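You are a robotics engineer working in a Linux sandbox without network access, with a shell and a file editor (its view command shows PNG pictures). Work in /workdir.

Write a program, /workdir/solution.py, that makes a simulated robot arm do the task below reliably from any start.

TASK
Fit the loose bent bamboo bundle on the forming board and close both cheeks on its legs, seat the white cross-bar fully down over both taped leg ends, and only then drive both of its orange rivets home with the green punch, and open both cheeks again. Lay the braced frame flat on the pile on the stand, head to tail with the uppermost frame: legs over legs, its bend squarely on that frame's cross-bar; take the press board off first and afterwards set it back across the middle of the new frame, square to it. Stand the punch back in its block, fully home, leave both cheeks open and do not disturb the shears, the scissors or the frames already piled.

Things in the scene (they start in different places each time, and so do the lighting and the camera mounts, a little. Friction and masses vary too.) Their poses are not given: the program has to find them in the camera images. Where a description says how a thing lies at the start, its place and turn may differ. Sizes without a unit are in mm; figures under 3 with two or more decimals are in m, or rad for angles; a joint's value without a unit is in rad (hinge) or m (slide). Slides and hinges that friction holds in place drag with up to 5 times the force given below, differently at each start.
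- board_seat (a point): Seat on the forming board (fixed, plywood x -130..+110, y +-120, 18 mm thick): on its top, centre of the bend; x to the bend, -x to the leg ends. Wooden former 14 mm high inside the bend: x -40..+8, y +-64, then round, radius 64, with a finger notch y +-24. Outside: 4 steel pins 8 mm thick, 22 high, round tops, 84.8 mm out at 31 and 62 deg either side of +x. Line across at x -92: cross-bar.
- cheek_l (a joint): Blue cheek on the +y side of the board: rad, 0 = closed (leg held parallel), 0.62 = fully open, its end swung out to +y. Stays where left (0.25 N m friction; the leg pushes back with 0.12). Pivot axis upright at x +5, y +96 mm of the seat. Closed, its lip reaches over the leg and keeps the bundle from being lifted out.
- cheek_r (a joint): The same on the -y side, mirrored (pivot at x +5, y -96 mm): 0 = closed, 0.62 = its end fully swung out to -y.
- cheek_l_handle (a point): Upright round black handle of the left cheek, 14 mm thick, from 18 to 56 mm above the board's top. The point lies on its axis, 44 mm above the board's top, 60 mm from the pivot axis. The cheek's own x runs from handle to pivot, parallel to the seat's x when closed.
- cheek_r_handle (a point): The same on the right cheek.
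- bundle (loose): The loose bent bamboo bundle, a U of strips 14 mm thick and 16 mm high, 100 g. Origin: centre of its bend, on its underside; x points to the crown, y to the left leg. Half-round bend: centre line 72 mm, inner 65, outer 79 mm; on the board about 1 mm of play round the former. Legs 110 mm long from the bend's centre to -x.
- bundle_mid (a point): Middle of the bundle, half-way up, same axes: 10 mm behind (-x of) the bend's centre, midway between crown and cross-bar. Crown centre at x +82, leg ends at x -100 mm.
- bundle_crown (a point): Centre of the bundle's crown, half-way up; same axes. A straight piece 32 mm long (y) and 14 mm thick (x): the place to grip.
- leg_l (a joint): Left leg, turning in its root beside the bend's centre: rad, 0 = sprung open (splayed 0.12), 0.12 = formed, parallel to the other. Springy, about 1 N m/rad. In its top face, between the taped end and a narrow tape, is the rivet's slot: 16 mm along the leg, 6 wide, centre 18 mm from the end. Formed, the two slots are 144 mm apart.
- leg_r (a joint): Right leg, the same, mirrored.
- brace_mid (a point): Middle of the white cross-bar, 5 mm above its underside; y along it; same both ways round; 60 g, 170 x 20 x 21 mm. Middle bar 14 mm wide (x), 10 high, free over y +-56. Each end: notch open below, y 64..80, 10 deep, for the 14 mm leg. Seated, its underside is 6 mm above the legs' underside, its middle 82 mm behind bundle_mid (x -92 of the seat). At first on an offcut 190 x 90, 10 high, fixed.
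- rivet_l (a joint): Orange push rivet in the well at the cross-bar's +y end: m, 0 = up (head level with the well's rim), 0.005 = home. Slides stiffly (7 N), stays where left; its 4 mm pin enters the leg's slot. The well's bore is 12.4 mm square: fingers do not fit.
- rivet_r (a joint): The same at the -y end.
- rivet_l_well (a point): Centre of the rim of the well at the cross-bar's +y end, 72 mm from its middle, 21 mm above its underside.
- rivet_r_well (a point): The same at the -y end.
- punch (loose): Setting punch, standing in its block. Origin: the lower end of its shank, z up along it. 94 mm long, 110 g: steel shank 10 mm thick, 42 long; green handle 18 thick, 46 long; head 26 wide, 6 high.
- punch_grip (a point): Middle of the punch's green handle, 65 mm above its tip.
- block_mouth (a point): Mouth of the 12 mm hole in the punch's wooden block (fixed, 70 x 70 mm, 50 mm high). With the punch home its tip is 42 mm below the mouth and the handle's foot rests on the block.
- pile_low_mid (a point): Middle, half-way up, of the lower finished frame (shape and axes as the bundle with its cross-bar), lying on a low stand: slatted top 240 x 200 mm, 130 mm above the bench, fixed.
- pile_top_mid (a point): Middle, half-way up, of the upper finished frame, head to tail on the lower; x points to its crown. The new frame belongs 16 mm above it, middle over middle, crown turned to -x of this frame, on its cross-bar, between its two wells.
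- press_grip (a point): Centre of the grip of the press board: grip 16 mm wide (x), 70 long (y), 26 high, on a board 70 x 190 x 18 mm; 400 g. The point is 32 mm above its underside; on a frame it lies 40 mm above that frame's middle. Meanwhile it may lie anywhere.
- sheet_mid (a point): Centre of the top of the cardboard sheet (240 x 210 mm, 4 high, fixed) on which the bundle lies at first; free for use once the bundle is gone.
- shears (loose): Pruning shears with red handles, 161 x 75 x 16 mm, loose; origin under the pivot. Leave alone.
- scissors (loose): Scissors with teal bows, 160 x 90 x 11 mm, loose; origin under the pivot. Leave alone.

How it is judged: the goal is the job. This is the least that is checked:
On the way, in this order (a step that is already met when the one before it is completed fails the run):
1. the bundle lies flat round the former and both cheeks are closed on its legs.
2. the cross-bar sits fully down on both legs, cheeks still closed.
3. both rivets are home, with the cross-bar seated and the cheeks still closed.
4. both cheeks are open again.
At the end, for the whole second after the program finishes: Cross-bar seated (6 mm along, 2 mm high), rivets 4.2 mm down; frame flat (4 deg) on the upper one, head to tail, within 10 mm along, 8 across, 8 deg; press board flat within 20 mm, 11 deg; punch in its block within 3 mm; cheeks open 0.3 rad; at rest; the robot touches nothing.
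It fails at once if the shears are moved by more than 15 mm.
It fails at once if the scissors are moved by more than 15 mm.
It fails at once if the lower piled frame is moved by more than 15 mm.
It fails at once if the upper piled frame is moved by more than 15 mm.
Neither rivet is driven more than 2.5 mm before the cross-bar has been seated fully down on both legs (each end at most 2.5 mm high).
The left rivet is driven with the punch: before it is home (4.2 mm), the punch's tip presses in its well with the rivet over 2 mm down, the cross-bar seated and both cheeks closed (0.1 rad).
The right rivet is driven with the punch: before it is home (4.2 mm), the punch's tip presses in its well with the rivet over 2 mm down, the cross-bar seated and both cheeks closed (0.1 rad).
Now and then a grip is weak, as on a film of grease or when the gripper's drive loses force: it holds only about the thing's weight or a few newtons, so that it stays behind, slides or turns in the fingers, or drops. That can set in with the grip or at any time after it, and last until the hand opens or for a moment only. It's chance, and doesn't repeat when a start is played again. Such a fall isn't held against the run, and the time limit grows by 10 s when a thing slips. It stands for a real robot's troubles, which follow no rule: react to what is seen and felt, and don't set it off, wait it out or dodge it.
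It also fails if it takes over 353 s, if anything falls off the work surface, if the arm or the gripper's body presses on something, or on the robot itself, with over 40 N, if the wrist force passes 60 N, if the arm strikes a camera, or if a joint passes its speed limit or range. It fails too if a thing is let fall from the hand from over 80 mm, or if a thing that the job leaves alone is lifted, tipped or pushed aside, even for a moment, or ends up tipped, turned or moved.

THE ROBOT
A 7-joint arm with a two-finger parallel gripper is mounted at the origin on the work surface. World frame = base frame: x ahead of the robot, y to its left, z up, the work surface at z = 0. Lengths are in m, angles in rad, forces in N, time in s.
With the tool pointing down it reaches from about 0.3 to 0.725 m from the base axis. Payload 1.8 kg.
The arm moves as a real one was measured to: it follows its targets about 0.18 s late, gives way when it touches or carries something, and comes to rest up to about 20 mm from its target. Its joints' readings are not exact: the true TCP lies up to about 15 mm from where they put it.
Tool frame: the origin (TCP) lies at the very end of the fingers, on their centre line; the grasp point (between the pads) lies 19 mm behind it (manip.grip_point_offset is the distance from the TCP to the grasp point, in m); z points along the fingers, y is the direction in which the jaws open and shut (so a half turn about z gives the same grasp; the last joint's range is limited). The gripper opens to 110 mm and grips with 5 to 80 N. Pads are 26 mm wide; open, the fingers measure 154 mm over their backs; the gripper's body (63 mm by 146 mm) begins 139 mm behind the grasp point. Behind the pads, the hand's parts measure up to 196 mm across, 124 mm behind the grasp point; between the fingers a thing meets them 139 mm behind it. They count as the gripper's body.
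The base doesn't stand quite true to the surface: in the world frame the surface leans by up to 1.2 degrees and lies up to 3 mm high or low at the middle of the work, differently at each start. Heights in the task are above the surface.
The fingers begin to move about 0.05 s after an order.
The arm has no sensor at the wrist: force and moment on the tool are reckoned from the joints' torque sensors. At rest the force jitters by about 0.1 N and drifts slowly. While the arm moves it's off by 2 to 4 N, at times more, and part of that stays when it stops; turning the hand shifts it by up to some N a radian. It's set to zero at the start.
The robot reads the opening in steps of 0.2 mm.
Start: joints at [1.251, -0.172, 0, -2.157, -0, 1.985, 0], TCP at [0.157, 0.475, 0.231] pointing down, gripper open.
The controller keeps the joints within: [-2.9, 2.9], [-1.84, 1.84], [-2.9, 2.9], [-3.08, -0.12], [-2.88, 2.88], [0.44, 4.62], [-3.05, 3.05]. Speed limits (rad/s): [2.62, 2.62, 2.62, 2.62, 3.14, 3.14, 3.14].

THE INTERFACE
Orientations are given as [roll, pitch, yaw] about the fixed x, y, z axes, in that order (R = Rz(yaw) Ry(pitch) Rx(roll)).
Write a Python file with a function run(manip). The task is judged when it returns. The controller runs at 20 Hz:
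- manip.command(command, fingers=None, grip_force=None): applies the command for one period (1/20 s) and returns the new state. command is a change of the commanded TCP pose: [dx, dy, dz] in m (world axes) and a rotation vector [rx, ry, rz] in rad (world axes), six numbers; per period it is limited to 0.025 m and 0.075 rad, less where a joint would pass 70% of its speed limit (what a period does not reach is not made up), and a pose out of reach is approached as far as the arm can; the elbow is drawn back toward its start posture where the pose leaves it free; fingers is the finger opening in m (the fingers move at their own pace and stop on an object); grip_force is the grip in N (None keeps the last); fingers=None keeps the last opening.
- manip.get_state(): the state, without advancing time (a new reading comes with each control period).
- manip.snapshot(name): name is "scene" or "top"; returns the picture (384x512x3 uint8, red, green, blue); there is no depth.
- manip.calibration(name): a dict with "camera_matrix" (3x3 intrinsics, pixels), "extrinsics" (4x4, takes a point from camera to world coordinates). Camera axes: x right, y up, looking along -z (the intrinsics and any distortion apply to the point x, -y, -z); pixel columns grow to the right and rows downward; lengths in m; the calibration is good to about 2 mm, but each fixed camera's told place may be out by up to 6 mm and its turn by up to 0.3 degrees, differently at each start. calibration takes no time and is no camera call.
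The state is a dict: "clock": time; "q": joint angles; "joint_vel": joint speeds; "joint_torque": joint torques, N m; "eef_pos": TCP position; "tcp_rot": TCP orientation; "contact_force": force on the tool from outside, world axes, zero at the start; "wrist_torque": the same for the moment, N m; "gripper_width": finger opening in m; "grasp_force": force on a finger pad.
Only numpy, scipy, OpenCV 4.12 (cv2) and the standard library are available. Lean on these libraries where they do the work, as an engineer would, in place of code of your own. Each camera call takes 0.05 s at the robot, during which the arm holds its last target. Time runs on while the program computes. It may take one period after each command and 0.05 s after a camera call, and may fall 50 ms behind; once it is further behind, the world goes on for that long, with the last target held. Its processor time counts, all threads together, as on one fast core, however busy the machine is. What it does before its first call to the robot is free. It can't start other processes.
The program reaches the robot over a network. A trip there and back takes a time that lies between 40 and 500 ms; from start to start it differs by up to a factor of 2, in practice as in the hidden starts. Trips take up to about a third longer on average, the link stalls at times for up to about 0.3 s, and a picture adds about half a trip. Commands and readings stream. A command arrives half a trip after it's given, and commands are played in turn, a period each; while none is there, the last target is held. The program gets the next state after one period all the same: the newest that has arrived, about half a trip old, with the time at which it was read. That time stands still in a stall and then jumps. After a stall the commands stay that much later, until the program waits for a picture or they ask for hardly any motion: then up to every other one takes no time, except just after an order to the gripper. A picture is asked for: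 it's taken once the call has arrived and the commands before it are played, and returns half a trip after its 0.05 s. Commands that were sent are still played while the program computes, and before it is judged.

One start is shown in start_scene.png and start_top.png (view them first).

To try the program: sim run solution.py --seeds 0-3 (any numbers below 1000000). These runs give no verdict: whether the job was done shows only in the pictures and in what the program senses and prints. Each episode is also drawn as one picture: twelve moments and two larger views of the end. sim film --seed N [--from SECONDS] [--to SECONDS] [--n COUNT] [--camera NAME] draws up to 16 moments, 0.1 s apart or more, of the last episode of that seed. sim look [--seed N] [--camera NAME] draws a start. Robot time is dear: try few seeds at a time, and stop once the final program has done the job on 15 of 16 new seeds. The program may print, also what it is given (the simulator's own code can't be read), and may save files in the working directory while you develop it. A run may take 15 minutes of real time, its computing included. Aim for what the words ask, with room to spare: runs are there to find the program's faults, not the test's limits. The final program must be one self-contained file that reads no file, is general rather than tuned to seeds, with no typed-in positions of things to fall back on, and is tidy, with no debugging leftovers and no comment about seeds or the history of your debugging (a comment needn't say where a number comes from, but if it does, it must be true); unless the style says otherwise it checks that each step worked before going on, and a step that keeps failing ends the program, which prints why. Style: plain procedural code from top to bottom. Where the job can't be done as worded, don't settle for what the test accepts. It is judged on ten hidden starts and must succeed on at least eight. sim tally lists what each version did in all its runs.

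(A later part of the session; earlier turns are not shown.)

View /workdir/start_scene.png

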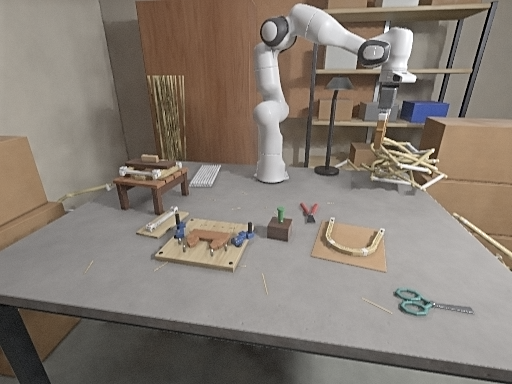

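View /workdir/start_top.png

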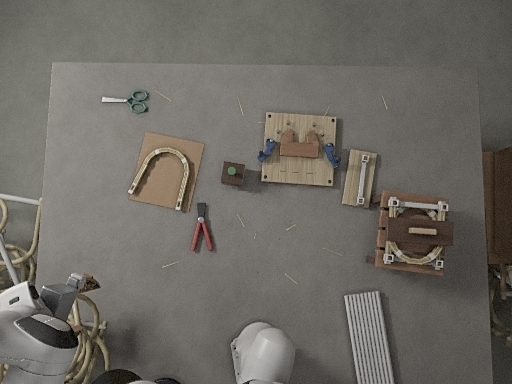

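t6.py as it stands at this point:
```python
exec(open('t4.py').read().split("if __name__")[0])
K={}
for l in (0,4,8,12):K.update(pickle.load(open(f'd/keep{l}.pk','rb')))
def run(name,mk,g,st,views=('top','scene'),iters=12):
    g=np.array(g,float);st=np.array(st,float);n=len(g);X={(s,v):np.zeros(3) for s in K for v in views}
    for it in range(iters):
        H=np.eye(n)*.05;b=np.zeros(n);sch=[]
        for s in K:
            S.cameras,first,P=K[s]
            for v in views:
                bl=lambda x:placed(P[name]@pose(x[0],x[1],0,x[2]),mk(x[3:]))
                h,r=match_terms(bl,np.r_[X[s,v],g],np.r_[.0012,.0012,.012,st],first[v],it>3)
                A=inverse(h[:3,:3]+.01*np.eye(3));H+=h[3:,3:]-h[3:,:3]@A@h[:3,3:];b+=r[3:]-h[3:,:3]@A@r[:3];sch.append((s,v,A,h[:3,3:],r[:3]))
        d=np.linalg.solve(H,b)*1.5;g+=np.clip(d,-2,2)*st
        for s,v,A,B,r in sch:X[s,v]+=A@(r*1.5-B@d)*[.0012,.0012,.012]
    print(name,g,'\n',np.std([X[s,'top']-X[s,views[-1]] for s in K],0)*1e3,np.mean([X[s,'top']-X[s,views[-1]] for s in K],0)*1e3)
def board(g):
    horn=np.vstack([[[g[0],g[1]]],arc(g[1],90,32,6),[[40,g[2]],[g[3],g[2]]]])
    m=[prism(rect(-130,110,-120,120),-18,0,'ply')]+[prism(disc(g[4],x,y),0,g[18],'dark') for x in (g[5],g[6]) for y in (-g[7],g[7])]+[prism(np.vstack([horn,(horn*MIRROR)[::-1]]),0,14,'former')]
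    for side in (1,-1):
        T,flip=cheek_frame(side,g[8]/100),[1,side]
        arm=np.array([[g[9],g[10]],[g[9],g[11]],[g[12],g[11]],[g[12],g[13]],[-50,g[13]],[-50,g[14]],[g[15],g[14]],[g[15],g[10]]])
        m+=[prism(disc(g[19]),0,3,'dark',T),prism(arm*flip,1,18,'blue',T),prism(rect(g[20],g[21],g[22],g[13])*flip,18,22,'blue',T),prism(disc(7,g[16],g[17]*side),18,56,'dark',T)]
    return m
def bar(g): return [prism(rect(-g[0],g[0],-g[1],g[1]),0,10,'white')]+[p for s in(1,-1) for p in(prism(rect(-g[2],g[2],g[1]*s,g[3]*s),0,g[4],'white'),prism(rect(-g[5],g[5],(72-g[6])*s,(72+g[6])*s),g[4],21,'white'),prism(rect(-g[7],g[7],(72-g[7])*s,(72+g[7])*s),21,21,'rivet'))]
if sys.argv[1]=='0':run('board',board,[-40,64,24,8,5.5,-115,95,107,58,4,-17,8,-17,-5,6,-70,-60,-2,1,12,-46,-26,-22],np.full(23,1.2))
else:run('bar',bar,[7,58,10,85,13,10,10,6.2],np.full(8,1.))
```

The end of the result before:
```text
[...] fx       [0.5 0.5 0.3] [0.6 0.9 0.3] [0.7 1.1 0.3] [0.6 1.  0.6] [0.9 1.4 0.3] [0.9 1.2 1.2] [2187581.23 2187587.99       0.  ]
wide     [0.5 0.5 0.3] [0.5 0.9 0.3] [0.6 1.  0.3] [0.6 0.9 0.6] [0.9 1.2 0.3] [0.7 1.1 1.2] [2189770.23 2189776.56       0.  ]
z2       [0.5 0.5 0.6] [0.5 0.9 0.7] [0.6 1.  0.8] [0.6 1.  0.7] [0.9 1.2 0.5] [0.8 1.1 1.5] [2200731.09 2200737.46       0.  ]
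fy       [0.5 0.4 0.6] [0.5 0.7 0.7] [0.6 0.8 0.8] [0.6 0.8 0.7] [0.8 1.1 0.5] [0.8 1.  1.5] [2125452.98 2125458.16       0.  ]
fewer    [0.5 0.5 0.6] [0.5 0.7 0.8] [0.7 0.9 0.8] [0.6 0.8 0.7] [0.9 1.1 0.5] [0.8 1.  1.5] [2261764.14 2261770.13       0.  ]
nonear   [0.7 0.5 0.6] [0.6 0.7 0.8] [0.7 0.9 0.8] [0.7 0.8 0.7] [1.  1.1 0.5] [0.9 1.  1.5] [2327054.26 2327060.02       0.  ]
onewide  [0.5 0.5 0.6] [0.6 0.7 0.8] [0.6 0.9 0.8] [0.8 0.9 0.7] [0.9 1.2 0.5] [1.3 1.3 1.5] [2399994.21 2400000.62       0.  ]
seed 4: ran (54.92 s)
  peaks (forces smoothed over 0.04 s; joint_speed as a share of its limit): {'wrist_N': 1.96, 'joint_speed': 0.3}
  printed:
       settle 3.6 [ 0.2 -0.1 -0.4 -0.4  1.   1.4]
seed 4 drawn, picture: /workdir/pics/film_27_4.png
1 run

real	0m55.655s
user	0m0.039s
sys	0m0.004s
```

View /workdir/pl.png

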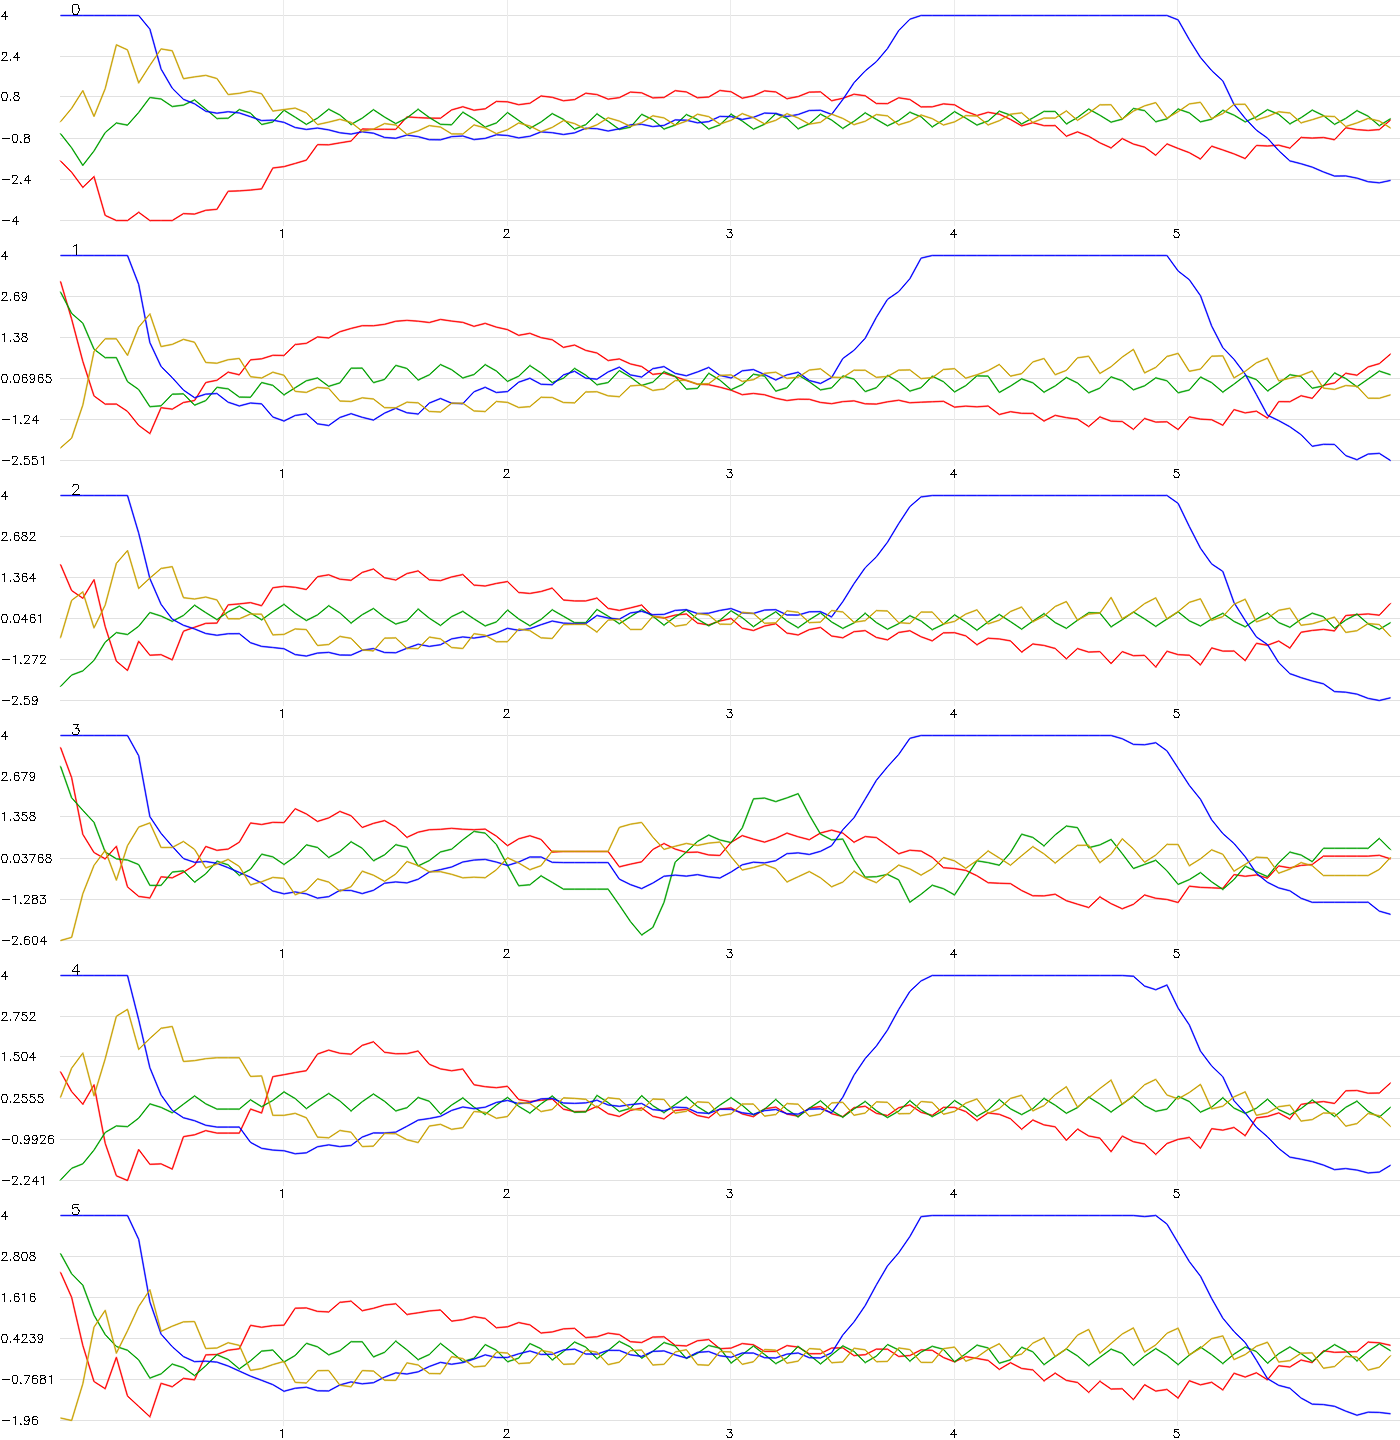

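```bash
cd /workdir; cat > t11.py <<'E'
exec(open('lg.py').read())
K={}
for l in (0,4,8,12):K.update(pickle.load(open(f'd/keep{l}.pk','rb')))
from scipy.ndimage import map_coordinates as mc
def blob(v,T,p,hx,hy):
    Y=soften(channels(v.image))[...,0];gx,gy=np.meshgrid(np.linspace(-hx,hx,25),np.linspace(-hy,hy,25));c=np.array(p,float)
    for i in range(12):
        u=project(S.cameras['top'],apply(T,np.dstack([gx+c[0],gy+c[1],0*gx+c[2]])));a=mc(Y,[u[...,1],u[...,0]],order=3)
        w=np.clip(np.percentile(a,55)-a,0,None);c[:2]+=[(w*gx).sum()/w.sum(),(w*gy).sum()/w.sum()]
    return (c-p)[:2]*1e3
o=[]
for s in K:
    S.cameras,first,P=K[s];v=first['top']
    B=fit_pose(BUNDLE,P['bundle'],[v]);R=fit_pose(BAR,P['bar'],[v])
    print(s,B[1,3].round(2),*[blob(v,B@pose(0,k*.072,0,-k*.12),[-.092,0,.016],.01,.005) for k in(1,-1)],'bar',R[1,3].round(2),*[blob(v,R,[0,k*.072,.021],.008,.008) for k in(1,-1)])
    if s<6:o+=[overlay(v,placed(B,BUNDLE),7),overlay(v,placed(R,BAR),7)]
sheet(o,'m0.png')
E
python3 t11.py
```

View /workdir/m0.png

```text
0 0.41 [0.03 2.92] [0.19 1.75] bar 0.17 [-1.14  0.47] [-0.78  0.79]
1 -0.4 [-0.31 -0.59] [-0.41 -0.87] bar -0.28 [-1.67  0.96] [-11.35   2.  ]
2 0.35 [-0.71  3.49] [0.04 2.54] bar -0.32 [-1.93 -0.44] [-1.14  0.55]
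3 -0.28 [1.3  0.64] [-0.76 -0.47] bar 0.26 [-0.28  0.56] [-0.49  0.1 ]
4 0.45 [0.57 2.27] [1.35 2.9 ] bar -0.21 [-1.55 -0.34] [-0.65  0.75]
5 -0.32 [ 0.56 -0.85] [0.94 0.2 ] bar 0.29 [0.04 0.87] [0.22 0.84]
6 0.34 [0.22 3.34] [0.61 1.84] bar -0.24 [-0.98 -0.86] [-0.34  1.8 ]
7 -0.39 [ 0.87 -0.42] [1.   0.63] bar 0.14 [-0.48  0.92] [-1.89  0.65]
8 0.33 [-0.91  2.65] [-0.85  2.04] bar 0.17 [-0.92 -0.44] [-0.54 -1.14]
9 -0.29 [-0.58 -0.75] [-0.84 -1.44] bar -0.1 [-1.71  0.31] [-0.66  0.61]
10 0.32 [-0.19  3.38] [0.42 1.5 ] bar -0.13 [-0.85  0.46] [-0.92  1.09]
11 0.37 [-0.23  2.55] [-0.74  2.44] bar -0.29 [-1.95  1.36] [-1.68 -0.67]
12 -0.31 [-0.49 -0.25] [ 1.25 -0.27] bar 0.16 [0.31 0.36] [ 0.6  -0.16]
13 -0.43 [ 0.39 -0.93] [ 1.5  -0.19] bar 0.19 [0.96 0.65] [-0.44  1.27]
14 -0.39 [-0.5  -0.16] [-1.11 -1.39] bar 0.25 [0.28 0.7 ] [0.37 2.04]
15 0.34 [-0.2   1.95] [1.14 1.73] bar -0.26 [-1.88 -0.36] [-0.73  1.06]
```

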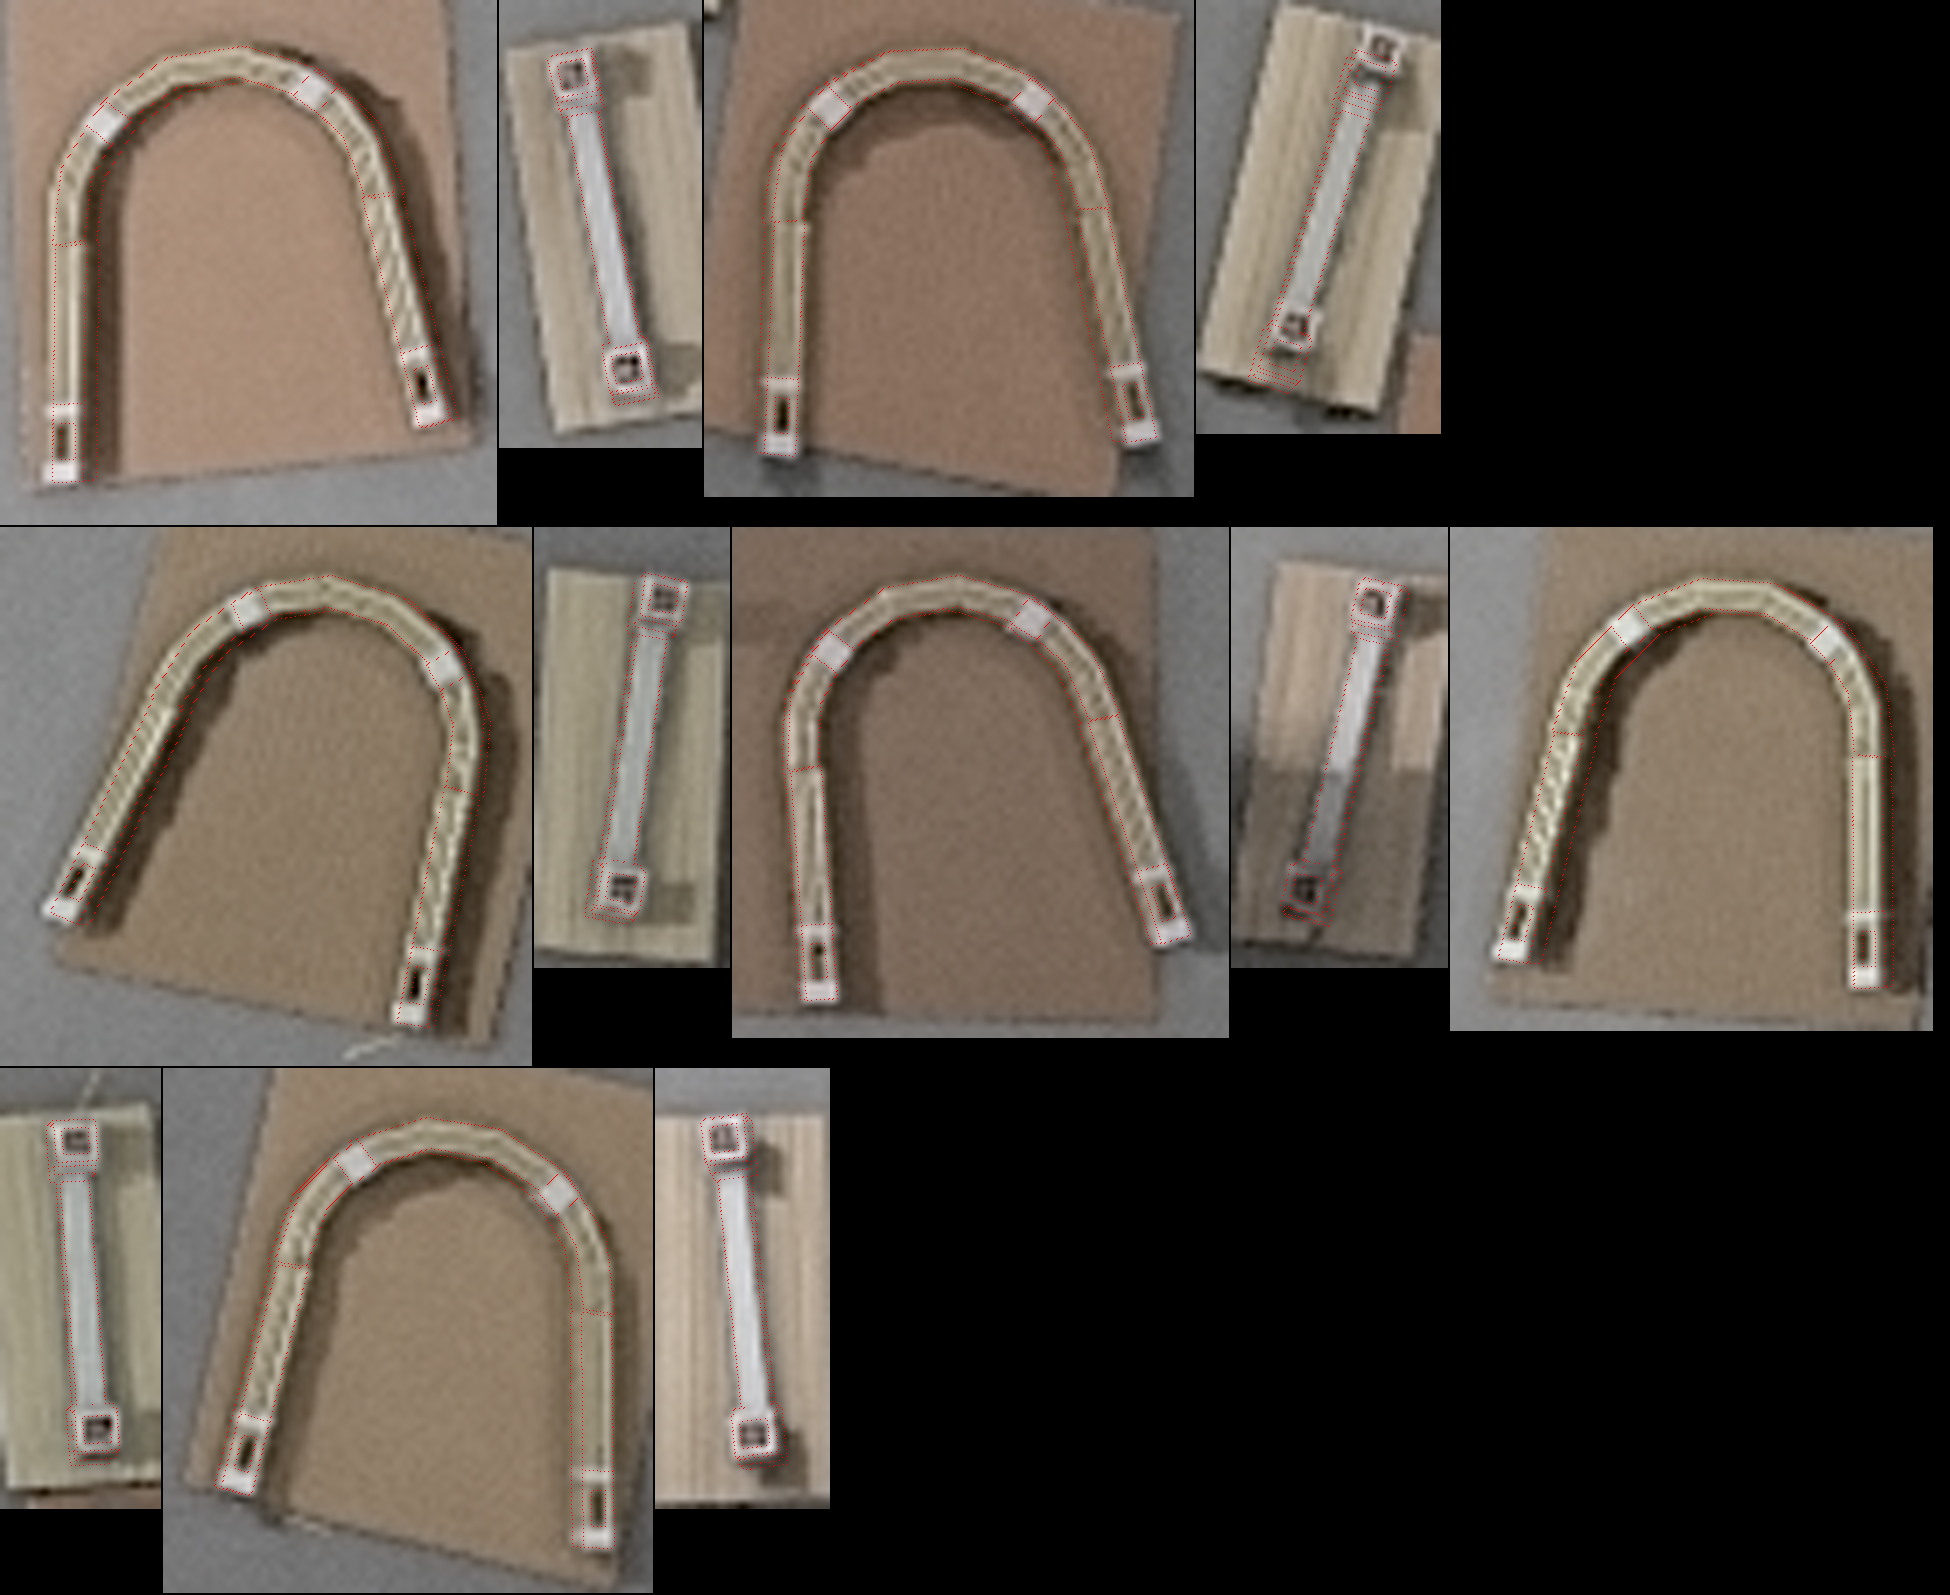

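```bash
cd /workdir; cat > t12.py <<'E'
exec(open('lg.py').read())
K={}
for l in (0,4,8,12):K.update(pickle.load(open(f'd/keep{l}.pk','rb')))
# luma/chroma registration on the board's edges
for n in('top','scene'):
  o=[]
  for s in K:
    S.cameras,first,P=K[s];v=first[n];low,wh,area=window(S.cameras[n],placed(P['board'],OPEN_BOARD),3);c=channels(v.image[area])
    from scipy.ndimage import gaussian_filter as gf,shift
    g=lambda a,s:[gf(a,s,order=k) for k in((0,1),(1,0))]
    A=sum(x**2 for x in g(c[...,0],1.4));B=sum(x**2 for k in(1,2) for x in g(c[...,k],1.2))
    A=np.sqrt(A);B=np.sqrt(B);m=cv2.matchTemplate(A,B[3:-3,3:-3],cv2.TM_CCOEFF_NORMED);f=lambda a,b,e:.5*(a-e)/(a-2*b+e)
    o.append([f(*m[3,2:5]),f(*m[2:5,3])])
  print(n,np.mean(o,0),np.std(o,0)/4)
im,c=pickle.load(open('d/s0.pk','rb'));a=channels(im['top'][0])
print(a[205:215,376:396,2].round());print(a[120:128,222:238,0].round());print(a[120:128,222:238,2].round())
d=channels(im['top'][0])-channels(im['top'][1])
for k in range(3):print([np.mean(d[:,1:,k][:,j::2][:,:200]*d[:,:-1,k][:,j::2][:,:200]).round(2) for j in(0,1)],d[...,k].var())
E
python3 t12.py
```

```text
top [ 0.01 -0.08] [0.06 0.05]
scene [-0.23  0.06] [0.06 0.06]
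[[16. 16. 16. 16. 16. 16. 16. 16. 16. 16. 16. 16. 16. 16. 16. 17. 16. 18. 20. 22.]
 [16. 16. 17. 17. 16. 16. 16. 16. 16. 16. 16. 16. 16. 16. 16. 17. 17. 18. 21. 24.]
 [17. 16. 16. 17. 16. 17. 16. 16. 16. 17. 16. 16. 16. 16. 16. 16. 18. 18. 22. 26.]
 [17. 18. 16. 17. 17. 16. 16. 16. 16. 16. 16. 16. 16. 16. 16. 16. 17. 20. 22. 25.]
 [18. 18. 17. 18. 17. 17. 16. 17. 17. 16. 16. 16. 16. 16. 16. 16. 18. 18. 22. 25.]
 [18. 17. 16. 17. 16. 16. 16. 16. 16. 18. 16. 16. 16. 16. 16. 16. 17. 18. 20. 22.]
 [18. 18. 18. 16. 16. 16. 16. 16. 16. 16. 16. 17. 16. 16. 16. 16. 16. 18. 18. 20.]
 [18. 17. 16. 16. 16. 16. 16. 16. 17. 16. 18. 16. 18. 16. 17. 16. 16. 17. 18. 18.]
 [16. 17. 18. 16. 16. 16. 16. 16. 16. 16. 18. 16. 18. 16. 16. 17. 16. 17. 16. 18.]
 [18. 17. 18. 18. 18. 16. 16. 16. 16. 16. 16. 17. 16. 18. 16. 18. 16. 17. 16. 16.]]
[[134. 130. 125. 117. 109. 177. 171. 172. 173. 168. 177. 172. 154. 157. 151. 154.]
 [131. 125. 116. 118. 110. 153. 168. 170. 170. 166. 173. 172. 155. 160. 155. 153.]
 [132. 129. 123. 127. 109. 139. 163. 167. 172. 162. 173. 171. 157. 162. 155. 155.]
 [132. 127. 122. 125. 113. 141. 169. 171. 172. 165. 173. 170. 162. 157. 159. 154.]
 [134. 127. 126. 122. 119. 126. 172. 168. 173. 164. 169. 170. 163. 159. 162. 153.]
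 [133. 126. 121. 122. 117. 121. 174. 167. 175. 166. 170. 170. 159. 159. 160. 153.]
 [132. 135. 126. 122. 112.  98. 178. 167. 172. 168. 173. 175. 165. 158. 163. 149.]
 [136. 139. 122. 121. 114. 107. 177. 167. 171. 166. 165. 175. 170. 156. 167. 150.]]
[[ 8.  8. 10. 12. 16. 20. 25. 28. 29. 30. 30. 32. 32. 34. 34. 34.]
 [ 8.  8.  9. 12. 16. 21. 26. 28. 30. 32. 32. 32. 33. 34. 34. 34.]
 [ 8.  8. 10. 12. 16. 21. 26. 29. 32. 32. 33. 32. 33. 34. 34. 34.]
 [ 8.  8. 10. 12. 16. 20. 25. 29. 32. 33. 32. 33. 34. 34. 34. 34.]
 [ 8.  8.  8. 11. 14. 20. 25. 30. 32. 32. 33. 33. 33. 34. 34. 34.]
 [ 8.  8.  9. 11. 15. 19. 24. 29. 32. 33. 33. 33. 33. 34. 34. 34.]
 [ 8.  8.  9. 10. 14. 19. 24. 28. 32. 32. 32. 33. 32. 33. 32. 34.]
 [ 8.  8.  9. 10. 14. 18. 24. 28. 32. 32. 33. 32. 33. 33. 32. 34.]]
[np.float32(-0.71), np.float32(-0.64)] 12.734207
[np.float32(0.04), np.float32(0.04)] 0.34677204
[np.float32(0.03), np.float32(0.03)] 0.309253
```

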